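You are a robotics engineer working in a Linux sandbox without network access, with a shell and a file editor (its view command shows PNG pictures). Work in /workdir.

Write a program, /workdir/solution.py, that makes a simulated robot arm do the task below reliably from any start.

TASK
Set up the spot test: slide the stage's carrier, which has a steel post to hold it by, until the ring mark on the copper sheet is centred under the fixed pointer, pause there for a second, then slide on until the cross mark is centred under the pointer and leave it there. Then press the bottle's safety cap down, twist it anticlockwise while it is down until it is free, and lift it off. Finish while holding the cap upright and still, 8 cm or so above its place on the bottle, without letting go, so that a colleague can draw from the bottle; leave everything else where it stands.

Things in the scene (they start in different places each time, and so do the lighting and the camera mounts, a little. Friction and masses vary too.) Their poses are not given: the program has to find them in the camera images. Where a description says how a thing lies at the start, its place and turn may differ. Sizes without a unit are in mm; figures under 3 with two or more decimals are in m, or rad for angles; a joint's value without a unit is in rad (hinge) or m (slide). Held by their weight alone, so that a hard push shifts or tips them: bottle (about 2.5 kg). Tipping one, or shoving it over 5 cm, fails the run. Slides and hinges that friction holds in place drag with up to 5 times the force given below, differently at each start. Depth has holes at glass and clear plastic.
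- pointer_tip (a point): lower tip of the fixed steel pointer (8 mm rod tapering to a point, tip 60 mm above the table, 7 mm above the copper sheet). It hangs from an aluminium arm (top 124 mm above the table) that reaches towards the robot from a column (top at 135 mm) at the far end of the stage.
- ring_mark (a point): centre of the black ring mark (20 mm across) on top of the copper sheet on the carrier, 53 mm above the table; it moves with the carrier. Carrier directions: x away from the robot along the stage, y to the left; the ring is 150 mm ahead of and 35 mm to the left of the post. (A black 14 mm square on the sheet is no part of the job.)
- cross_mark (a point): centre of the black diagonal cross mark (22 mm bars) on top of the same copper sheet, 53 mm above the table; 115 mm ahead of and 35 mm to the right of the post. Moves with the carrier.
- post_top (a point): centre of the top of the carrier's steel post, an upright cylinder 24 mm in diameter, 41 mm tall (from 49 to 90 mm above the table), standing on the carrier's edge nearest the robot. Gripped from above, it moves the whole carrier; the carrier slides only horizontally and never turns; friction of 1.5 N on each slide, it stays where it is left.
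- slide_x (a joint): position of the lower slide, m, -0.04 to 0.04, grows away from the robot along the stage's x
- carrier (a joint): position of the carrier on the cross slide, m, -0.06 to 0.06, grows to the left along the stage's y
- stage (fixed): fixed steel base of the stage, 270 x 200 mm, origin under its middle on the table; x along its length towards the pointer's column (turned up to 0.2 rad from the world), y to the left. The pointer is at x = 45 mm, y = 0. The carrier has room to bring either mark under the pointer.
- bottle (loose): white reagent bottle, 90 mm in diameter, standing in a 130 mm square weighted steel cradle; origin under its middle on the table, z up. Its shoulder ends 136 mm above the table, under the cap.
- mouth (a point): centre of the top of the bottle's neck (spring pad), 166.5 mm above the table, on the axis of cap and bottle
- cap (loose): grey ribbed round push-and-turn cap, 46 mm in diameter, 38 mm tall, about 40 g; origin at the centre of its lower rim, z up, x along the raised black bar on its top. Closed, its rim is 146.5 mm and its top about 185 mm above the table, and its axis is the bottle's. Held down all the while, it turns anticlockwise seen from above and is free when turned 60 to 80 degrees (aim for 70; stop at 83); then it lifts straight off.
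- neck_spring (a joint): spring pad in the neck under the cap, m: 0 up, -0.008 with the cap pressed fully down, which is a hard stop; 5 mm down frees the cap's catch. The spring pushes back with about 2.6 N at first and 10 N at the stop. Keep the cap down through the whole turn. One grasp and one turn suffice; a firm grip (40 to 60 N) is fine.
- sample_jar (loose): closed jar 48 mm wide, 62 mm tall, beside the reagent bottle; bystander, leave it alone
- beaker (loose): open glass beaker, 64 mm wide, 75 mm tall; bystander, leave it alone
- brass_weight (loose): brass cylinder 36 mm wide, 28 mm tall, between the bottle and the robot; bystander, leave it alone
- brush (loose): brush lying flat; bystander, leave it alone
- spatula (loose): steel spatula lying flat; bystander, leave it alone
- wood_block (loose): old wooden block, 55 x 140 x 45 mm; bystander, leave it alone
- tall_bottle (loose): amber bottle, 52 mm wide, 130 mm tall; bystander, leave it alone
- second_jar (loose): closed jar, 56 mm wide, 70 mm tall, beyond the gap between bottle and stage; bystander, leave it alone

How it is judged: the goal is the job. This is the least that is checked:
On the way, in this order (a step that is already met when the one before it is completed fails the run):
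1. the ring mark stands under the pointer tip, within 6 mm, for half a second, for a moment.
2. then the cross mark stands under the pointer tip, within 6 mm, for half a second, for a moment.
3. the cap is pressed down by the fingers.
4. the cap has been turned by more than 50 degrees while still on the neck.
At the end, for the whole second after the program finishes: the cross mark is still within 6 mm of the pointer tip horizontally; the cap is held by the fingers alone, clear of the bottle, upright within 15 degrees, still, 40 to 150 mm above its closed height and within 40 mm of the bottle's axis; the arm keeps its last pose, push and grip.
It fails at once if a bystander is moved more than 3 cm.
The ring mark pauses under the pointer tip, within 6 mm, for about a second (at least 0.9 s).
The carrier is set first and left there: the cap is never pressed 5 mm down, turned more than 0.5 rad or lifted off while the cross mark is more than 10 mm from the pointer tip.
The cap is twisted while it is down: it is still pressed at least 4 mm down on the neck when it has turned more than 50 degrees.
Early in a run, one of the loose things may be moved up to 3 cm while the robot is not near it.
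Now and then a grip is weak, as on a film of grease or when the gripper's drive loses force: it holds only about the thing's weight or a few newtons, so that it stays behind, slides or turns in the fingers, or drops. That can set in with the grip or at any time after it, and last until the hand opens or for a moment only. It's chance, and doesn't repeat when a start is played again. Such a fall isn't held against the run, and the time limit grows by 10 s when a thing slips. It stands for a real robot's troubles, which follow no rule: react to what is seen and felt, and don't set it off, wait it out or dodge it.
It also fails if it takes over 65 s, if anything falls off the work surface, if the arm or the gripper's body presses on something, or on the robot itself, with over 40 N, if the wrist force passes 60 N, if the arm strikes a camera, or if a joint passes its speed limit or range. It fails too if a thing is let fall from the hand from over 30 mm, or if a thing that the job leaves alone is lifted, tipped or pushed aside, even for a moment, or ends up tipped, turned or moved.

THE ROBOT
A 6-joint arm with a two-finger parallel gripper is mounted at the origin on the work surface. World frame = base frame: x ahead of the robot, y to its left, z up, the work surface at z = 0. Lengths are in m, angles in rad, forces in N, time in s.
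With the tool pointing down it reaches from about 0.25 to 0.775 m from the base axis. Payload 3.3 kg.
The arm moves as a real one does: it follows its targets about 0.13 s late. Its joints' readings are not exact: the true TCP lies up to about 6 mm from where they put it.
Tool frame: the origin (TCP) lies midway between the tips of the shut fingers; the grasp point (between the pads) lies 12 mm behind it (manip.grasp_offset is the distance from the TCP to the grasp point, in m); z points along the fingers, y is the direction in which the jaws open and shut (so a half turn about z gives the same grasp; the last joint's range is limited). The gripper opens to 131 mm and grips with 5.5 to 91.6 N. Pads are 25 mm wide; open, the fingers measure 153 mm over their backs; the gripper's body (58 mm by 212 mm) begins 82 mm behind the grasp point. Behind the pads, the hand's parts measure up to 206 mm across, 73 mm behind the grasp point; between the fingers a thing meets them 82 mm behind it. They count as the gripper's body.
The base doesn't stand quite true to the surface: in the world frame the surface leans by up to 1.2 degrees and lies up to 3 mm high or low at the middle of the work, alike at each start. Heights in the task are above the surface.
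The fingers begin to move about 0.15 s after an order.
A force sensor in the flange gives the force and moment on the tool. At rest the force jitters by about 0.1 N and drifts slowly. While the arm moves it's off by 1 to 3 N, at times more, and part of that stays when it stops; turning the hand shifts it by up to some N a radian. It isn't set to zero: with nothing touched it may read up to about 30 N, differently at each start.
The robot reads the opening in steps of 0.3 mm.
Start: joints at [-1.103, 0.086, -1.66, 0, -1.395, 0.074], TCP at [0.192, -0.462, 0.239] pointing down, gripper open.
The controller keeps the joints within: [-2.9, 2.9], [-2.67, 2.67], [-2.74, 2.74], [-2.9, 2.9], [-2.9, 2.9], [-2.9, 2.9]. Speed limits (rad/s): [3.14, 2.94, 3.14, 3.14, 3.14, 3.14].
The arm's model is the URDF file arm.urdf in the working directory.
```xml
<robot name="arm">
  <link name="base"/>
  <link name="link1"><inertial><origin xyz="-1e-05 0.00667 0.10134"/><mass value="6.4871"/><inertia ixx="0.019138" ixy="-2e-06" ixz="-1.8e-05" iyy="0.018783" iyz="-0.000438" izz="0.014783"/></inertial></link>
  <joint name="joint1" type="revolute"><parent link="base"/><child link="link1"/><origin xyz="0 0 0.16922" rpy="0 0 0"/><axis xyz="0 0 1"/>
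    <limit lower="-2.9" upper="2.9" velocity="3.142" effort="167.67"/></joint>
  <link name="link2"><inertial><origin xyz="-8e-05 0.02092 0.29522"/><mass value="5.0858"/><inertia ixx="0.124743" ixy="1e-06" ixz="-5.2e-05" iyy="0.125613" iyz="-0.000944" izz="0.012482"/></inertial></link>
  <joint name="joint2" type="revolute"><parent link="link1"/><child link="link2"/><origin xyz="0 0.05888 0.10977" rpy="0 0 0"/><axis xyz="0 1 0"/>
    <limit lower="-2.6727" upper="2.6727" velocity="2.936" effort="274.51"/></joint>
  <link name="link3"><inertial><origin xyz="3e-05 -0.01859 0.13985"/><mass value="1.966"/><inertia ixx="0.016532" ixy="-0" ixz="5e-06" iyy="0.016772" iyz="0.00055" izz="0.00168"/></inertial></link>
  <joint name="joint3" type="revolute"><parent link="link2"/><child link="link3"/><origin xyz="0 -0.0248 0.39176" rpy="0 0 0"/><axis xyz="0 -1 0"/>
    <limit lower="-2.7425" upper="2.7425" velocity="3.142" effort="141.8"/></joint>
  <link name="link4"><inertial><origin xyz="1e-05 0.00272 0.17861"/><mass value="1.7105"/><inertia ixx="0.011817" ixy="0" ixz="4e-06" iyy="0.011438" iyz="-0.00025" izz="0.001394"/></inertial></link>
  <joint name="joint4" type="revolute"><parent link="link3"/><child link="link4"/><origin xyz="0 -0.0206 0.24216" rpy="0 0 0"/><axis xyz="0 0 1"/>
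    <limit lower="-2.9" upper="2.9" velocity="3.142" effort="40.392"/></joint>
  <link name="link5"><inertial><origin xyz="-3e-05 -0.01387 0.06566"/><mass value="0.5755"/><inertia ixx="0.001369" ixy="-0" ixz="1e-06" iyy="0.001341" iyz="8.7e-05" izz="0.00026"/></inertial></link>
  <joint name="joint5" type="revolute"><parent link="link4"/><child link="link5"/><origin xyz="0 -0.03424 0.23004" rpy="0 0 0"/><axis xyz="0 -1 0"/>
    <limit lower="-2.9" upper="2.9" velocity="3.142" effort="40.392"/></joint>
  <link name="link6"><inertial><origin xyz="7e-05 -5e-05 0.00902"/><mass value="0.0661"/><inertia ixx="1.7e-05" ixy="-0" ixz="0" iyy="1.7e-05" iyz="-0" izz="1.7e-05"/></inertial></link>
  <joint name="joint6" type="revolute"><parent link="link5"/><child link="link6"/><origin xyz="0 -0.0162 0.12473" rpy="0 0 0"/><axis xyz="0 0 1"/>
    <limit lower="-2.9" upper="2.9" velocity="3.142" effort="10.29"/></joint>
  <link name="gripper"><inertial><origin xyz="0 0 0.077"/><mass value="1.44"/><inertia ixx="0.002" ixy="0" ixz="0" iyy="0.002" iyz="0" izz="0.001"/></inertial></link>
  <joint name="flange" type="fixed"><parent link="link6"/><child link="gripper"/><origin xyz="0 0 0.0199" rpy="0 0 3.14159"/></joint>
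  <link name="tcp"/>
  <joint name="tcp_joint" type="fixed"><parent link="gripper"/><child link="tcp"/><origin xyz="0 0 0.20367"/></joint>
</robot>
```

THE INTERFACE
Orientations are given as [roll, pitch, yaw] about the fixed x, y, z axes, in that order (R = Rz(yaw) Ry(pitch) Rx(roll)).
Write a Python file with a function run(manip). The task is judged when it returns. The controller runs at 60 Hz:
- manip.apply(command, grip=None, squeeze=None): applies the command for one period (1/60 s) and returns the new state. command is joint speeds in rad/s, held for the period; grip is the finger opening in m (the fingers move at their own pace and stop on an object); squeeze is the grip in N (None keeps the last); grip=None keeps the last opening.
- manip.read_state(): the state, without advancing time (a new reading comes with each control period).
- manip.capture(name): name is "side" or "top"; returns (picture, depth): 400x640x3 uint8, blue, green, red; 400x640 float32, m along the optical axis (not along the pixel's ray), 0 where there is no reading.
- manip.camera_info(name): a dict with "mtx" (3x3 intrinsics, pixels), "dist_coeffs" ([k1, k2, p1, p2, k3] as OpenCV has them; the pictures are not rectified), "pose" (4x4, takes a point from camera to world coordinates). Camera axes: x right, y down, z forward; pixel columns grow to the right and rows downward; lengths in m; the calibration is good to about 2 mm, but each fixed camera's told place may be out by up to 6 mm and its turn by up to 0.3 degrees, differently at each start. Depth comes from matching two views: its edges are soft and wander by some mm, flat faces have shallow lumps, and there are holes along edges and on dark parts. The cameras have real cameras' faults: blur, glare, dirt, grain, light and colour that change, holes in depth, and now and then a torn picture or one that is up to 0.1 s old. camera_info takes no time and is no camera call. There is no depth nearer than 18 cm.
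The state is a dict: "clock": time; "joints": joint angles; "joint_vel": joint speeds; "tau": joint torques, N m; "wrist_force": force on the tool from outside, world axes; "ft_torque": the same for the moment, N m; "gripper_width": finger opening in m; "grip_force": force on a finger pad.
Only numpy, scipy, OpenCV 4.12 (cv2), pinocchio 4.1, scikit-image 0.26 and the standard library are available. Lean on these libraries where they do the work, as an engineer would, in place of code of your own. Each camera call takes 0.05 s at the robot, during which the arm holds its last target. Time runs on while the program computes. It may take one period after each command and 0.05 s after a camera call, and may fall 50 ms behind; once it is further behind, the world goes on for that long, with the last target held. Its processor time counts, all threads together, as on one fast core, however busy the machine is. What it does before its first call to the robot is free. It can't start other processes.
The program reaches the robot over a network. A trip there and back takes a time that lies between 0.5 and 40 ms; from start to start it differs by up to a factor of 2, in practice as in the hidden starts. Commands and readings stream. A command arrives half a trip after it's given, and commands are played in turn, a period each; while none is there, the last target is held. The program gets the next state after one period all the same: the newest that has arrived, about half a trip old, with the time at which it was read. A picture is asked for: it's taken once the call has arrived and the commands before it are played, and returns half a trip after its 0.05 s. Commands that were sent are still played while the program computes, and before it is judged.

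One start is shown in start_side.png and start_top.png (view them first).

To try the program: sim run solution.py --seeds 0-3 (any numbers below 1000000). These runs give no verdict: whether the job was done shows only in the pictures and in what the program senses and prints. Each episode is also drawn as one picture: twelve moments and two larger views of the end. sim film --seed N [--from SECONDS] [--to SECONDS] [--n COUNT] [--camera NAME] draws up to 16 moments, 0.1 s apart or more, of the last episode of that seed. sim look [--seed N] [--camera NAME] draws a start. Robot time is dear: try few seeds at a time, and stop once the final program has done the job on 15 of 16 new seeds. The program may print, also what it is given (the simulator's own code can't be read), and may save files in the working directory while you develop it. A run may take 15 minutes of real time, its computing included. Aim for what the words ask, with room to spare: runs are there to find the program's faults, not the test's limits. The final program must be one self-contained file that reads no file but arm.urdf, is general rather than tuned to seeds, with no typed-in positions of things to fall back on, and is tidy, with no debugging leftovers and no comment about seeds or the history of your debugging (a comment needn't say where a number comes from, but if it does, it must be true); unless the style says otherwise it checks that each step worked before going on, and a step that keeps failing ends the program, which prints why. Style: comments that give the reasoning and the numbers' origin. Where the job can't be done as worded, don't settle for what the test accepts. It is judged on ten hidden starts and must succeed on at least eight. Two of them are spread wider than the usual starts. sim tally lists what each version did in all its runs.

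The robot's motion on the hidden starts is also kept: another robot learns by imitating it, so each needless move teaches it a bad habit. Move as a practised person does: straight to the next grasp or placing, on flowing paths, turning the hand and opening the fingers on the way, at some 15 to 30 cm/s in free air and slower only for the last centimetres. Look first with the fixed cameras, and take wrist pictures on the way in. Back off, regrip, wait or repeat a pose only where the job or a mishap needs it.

View /workdir/start_side.png

View /workdir/start_top.png

```bash
cd /workdir; ls -la; sim --help; sim run --help; sim look --help; sim film --help; nproc; python3 --version
```

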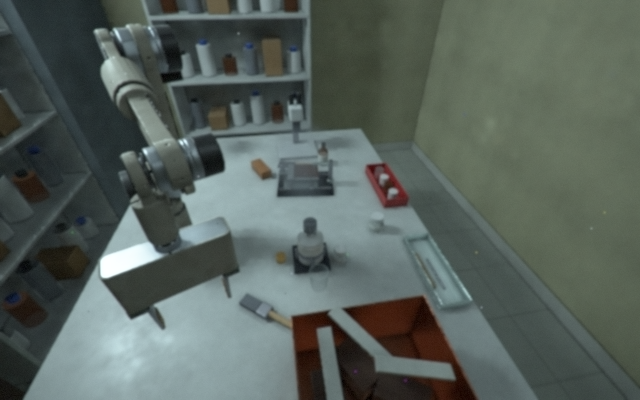

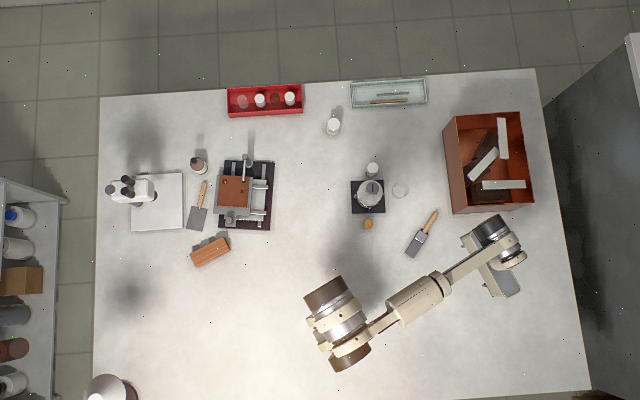

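```text
total 676
drwxr-xr-x  3 agent agent   4096 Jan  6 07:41 .
drwxr-xr-x 23 root  root    4096 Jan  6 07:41 ..
-rw-r--r--  1 agent agent   3051 Jan  1  1970 arm.urdf
drwxr-xr-x  2 agent agent   4096 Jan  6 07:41 pics
-rw-r--r--  1 agent agent 304909 Jan  1  1970 start_side.png
-rw-r--r--  1 agent agent 365239 Jan  1  1970 start_top.png
usage: sim [-h] {run,look,film,tally} ...

positional arguments:
  {run,look,film,tally}

options:
  -h, --help            show this help message and exit
usage: sim run [-h] [--seeds SEEDS] [--film] program

positional arguments:
  program

options:
  -h, --help     show this help message and exit
  --seeds SEEDS
  --film
usage: sim look [-h] [--seed SEED] [--camera CAMERA]

options:
  -h, --help       show this help message and exit
  --seed SEED
  --camera CAMERA
usage: sim film [-h] [--seed SEED] [--from START] [--to STOP] [--n N]
                [--camera CAMERA]

options:
  -h, --help       show this help message and exit
  --seed SEED
  --from START
  --to STOP
  --n N
  --camera CAMERA
4
Python 3.13.15
```

```bash
cd /workdir; mkdir -p data; cat > cap.py <<'E'
import numpy as np, pickle, time, os
def run(m):
    out={}
    for n in ("top","side"):
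        out[n+"_info"]=m.camera_info(n)
        out[n]=[m.capture(n) for i in range(6)]
    out["state"]=m.read_state()
    print(out["top_info"],out["side_info"],out["state"], m.grasp_offset, [a for a in dir(m) if not a.startswith('_')])
    k=len(os.listdir("data"))
    pickle.dump(out,open(f"data/s{k}_{int(time.time()*1000)%100000}.pkl","wb"))
E
sim run cap.py --seeds 0-3; ls data pics; sim tally
```

```text
seed 0: ran (1.97 s)
  peaks (forces smoothed over 0.04 s; joint_speed as a share of its limit): {'wrist_N': 0.02, 'joint_speed': 0.0}
  printed:
    {'mtx': array([[489.59,   0.  , 316.41],
           [  0.  , 489.59, 177.19],
           [  0.  ,   0.  ,   1.  ]]), 'dist_coeffs': array([0., 0., 0., 0., 0.]), 'pose': array([[-0.01860082, -0.97530852,  0.22006202,  0.15977725],
           [-0.9997406 ,  0.01524988, -0.0169164 ,  0.06781354],
           [ 0.01314279, -0.2203196 , -0.97533919,  1.85156618],
           [ 0.        ,  0.        ,  0.        ,  1.        ]])} {'mtx': array([[289.15555556,   0.        , 321.63333333],
           [  0.        , 289.15555556, 196.1       ],
           [  0.        ,   0.        ,   1.        ]]), 'dist_coeffs': array([0., 0., 0., 0., 0.]), 'pose': array([[ 0.9877882 , -0.08744354,  0.12895003,  0.40623006],
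           [-0.15523411, -0.62301262,  0.76665354, -0.83357172],
           [ 0.0132986 , -0.77730876, -0.62897873,  0.83278467],
           [ 0.        ,  0.        ,  0.        ,  1.        ]])} {'clock': 0.6667, 'joints': array([-1.10300389e+00,  8.65021149e-02, -1.66079399e+00,  1.11895240e-04,
           -1.39519646e+00,  7.39971501e-02]), 'joint_vel': array([-0.00114144, -0.00179888, -0.00140787, -0.00046409,  0.00057588,
            0.00034315]), 'tau': array([ 1.30906933e-01, -2.26785225e+01,  1.90448925e+01, -9.53159864e-01,
           -4.01414041e-02, -6.48319939e-03]), 'wrist_force': array([ 2.57284092,  5.05737194, -8.14159001]), 'ft_torque': array([ 0.15797739, -0.01019571,  0.04912882]), 'grip_force': 0.0, 'gripper_width': 0.13108899999999998} 0.0115 ['Unreachable', 'apply', 'camera_info', 'capture', 'grasp_offset', 'read_state']
seed 1: ran (1.96 s)
  peaks (forces smoothed over 0.04 s; joint_speed as a share of its limit): {'wrist_N': 0.02, 'joint_speed': 0.0}
  printed:
    {'mtx': array([[489.59,   0.  , 316.41],
           [  0.  , 489.59, 177.19],
           [  0.  ,   0.  ,   1.  ]]), 'dist_coeffs': array([0., 0., 0., 0., 0.]), 'pose': array([[-0.03255733, -0.9738886 ,  0.22467983,  0.1421851 ],
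           [-0.99945394,  0.03045419, -0.01282073,  0.07871079],
           [ 0.00564352, -0.22497455, -0.9743483 ,  1.87238694],
           [ 0.        ,  0.        ,  0.        ,  1.        ]])} {'mtx': array([[289.15555556,   0.        , 321.63333333],
           [  0.        , 289.15555556, 196.1       ],
           [  0.        ,   0.        ,   1.        ]]), 'dist_coeffs': array([0., 0., 0., 0., 0.]), 'pose': array([[ 0.98405466, -0.12472035,  0.12681191,  0.40573792],
           [-0.17722003, -0.62679204,  0.75876531, -0.81902099],
           [-0.01514878, -0.76914015, -0.63890057,  0.84697721],
           [ 0.        ,  0.        ,  0.        ,  1.        ]])} {'clock': 0.6583, 'joints': array([-1.10300382e+00,  8.65003103e-02, -1.66079380e+00,  1.12034701e-04,
           -1.39519460e+00,  7.39985630e-02]), 'joint_vel': array([-0.0035484 , -0.00116062, -0.00142705, -0.002762  , -0.00264303,
            0.00149385]), 'tau': array([ 1.44961380e-01, -2.26761900e+01,  1.90467102e+01, -9.56392960e-01,
           -2.51195352e-02, -7.89585087e-03]), 'wrist_force': array([ 0.80725171, -4.99908621, -2.28271262]), 'ft_torque': array([ 0.00607284, -0.00150838,  0.00785329]), 'grip_force': 0.0, 'gripper_width': 0.13108899999999998} 0.0115 ['Unreachable', 'apply', 'camera_info', 'capture', 'grasp_offset', 'read_state']
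seed 2: ran (1.98 s)
  peaks (forces smoothed over 0.04 s; joint_speed as a share of its limit): {'wrist_N': 0.02, 'joint_speed': 0.0}
  printed:
    {'mtx': array([[489.59,   0.  , 316.41],
           [  0.  , 489.59, 177.19],
           [  0.  ,   0.  ,   1.  ]]), 'dist_coeffs': array([0., 0., 0., 0., 0.]), 'pose': array([[-0.06015744, -0.97288146,  0.22334446,  0.1535931 ],
           [-0.99802959,  0.05462546, -0.03087073,  0.09574675],
           [ 0.01783327, -0.22476148, -0.97425061,  1.87747976],
           [ 0.        ,  0.        ,  0.        ,  1.        ]])} {'mtx': array([[289.15555556,   0.        , 321.63333333],
           [  0.        , 289.15555556, 196.1       ],
           [  0.        ,   0.        ,   1.        ]]), 'dist_coeffs': array([0., 0., 0., 0., 0.]), 'pose': array([[ 0.98498613, -0.09926209,  0.1412422 ,  0.40192205],
           [-0.17167898, -0.64914026,  0.741042  , -0.81475299],
           [ 0.01812862, -0.75416441, -0.65643537,  0.86865477],
           [ 0.        ,  0.        ,  0.        ,  1.        ]])} {'clock': 0.6833, 'joints': array([-1.10300193e+00,  8.65042036e-02, -1.66078888e+00,  1.11153318e-04,
           -1.39519919e+00,  7.39990736e-02]), 'joint_vel': array([-0.00185363,  0.00160985, -0.00056655, -0.00254099, -0.0020542 ,
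           -0.00120498]), 'tau': array([ 1.62087514e-01, -2.26636169e+01,  1.90495437e+01, -9.69149886e-01,
           -1.57525076e-02, -4.76308733e-03]), 'wrist_force': array([-0.09312692, -1.4669429 , -6.97973299]), 'ft_torque': array([ 0.04162982, -0.11155772,  0.0320379 ]), 'grip_force': 0.0, 'gripper_width': 0.13108899999999998} 0.0115 ['Unreachable', 'apply', 'camera_info', 'capture', 'grasp_offset', 'read_state']
seed 3: ran (1.95 s)
  peaks (forces smoothed over 0.04 s; joint_speed as a share of its limit): {'wrist_N': 0.02, 'joint_speed': 0.0}
  printed:
    {'mtx': array([[489.59,   0.  , 316.41],
           [  0.  , 489.59, 177.19],
           [  0.  ,   0.  ,   1.  ]]), 'dist_coeffs': array([0., 0., 0., 0., 0.]), 'pose': array([[ 0.06630736, -0.97693247,  0.20299331,  0.16661843],
           [-0.99751792, -0.06973307, -0.00976249,  0.07896505],
           [ 0.02369264, -0.20184214, -0.97913146,  1.87870403],
           [ 0.        ,  0.        ,  0.        ,  1.        ]])} {'mtx': array([[289.15555556,   0.        , 321.63333333],
           [  0.        , 289.15555556, 196.1       ],
           [  0.        ,   0.        ,   1.        ]]), 'dist_coeffs': array([0., 0., 0., 0., 0.]), 'pose': array([[ 0.98585107, -0.09403271,  0.13876425,  0.38577457],
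           [-0.16687503, -0.62871639,  0.75951855, -0.80971011],
           [ 0.01582377, -0.77192846, -0.63551244,  0.83302614],
           [ 0.        ,  0.        ,  0.        ,  1.        ]])} {'clock': 0.65, 'joints': array([-1.10300421e+00,  8.65016591e-02, -1.66079184e+00,  1.13933707e-04,
           -1.39519667e+00,  7.40003898e-02]), 'joint_vel': array([-2.68772769e-03, -2.87489551e-06, -4.91950774e-03, -1.46739203e-05,
           -6.67166066e-04,  2.64968660e-03]), 'tau': array([ 1.56248744e-01, -2.26563715e+01,  1.90469221e+01, -9.59729675e-01,
           -3.06569705e-02,  1.33056183e-02]), 'wrist_force': array([2.13988509, 0.16580375, 0.40464107]), 'ft_torque': array([-0.00744574, -0.03256026,  0.01995361]), 'grip_force': 0.0, 'gripper_width': 0.13108899999999998} 0.0115 ['Unreachable', 'apply', 'camera_info', 'capture', 'grasp_offset', 'read_state']
4 run
data:
s0_67853.pkl
s1_68293.pkl
s2_68459.pkl
s3_68567.pkl

pics:
version 1, cap.py: 4 runs, on seeds 0-3; peak wrist force 0 N, highest fall 0 mm, largest shift of a thing to be left alone 0 mm
The program as it stands hasn't run.
```

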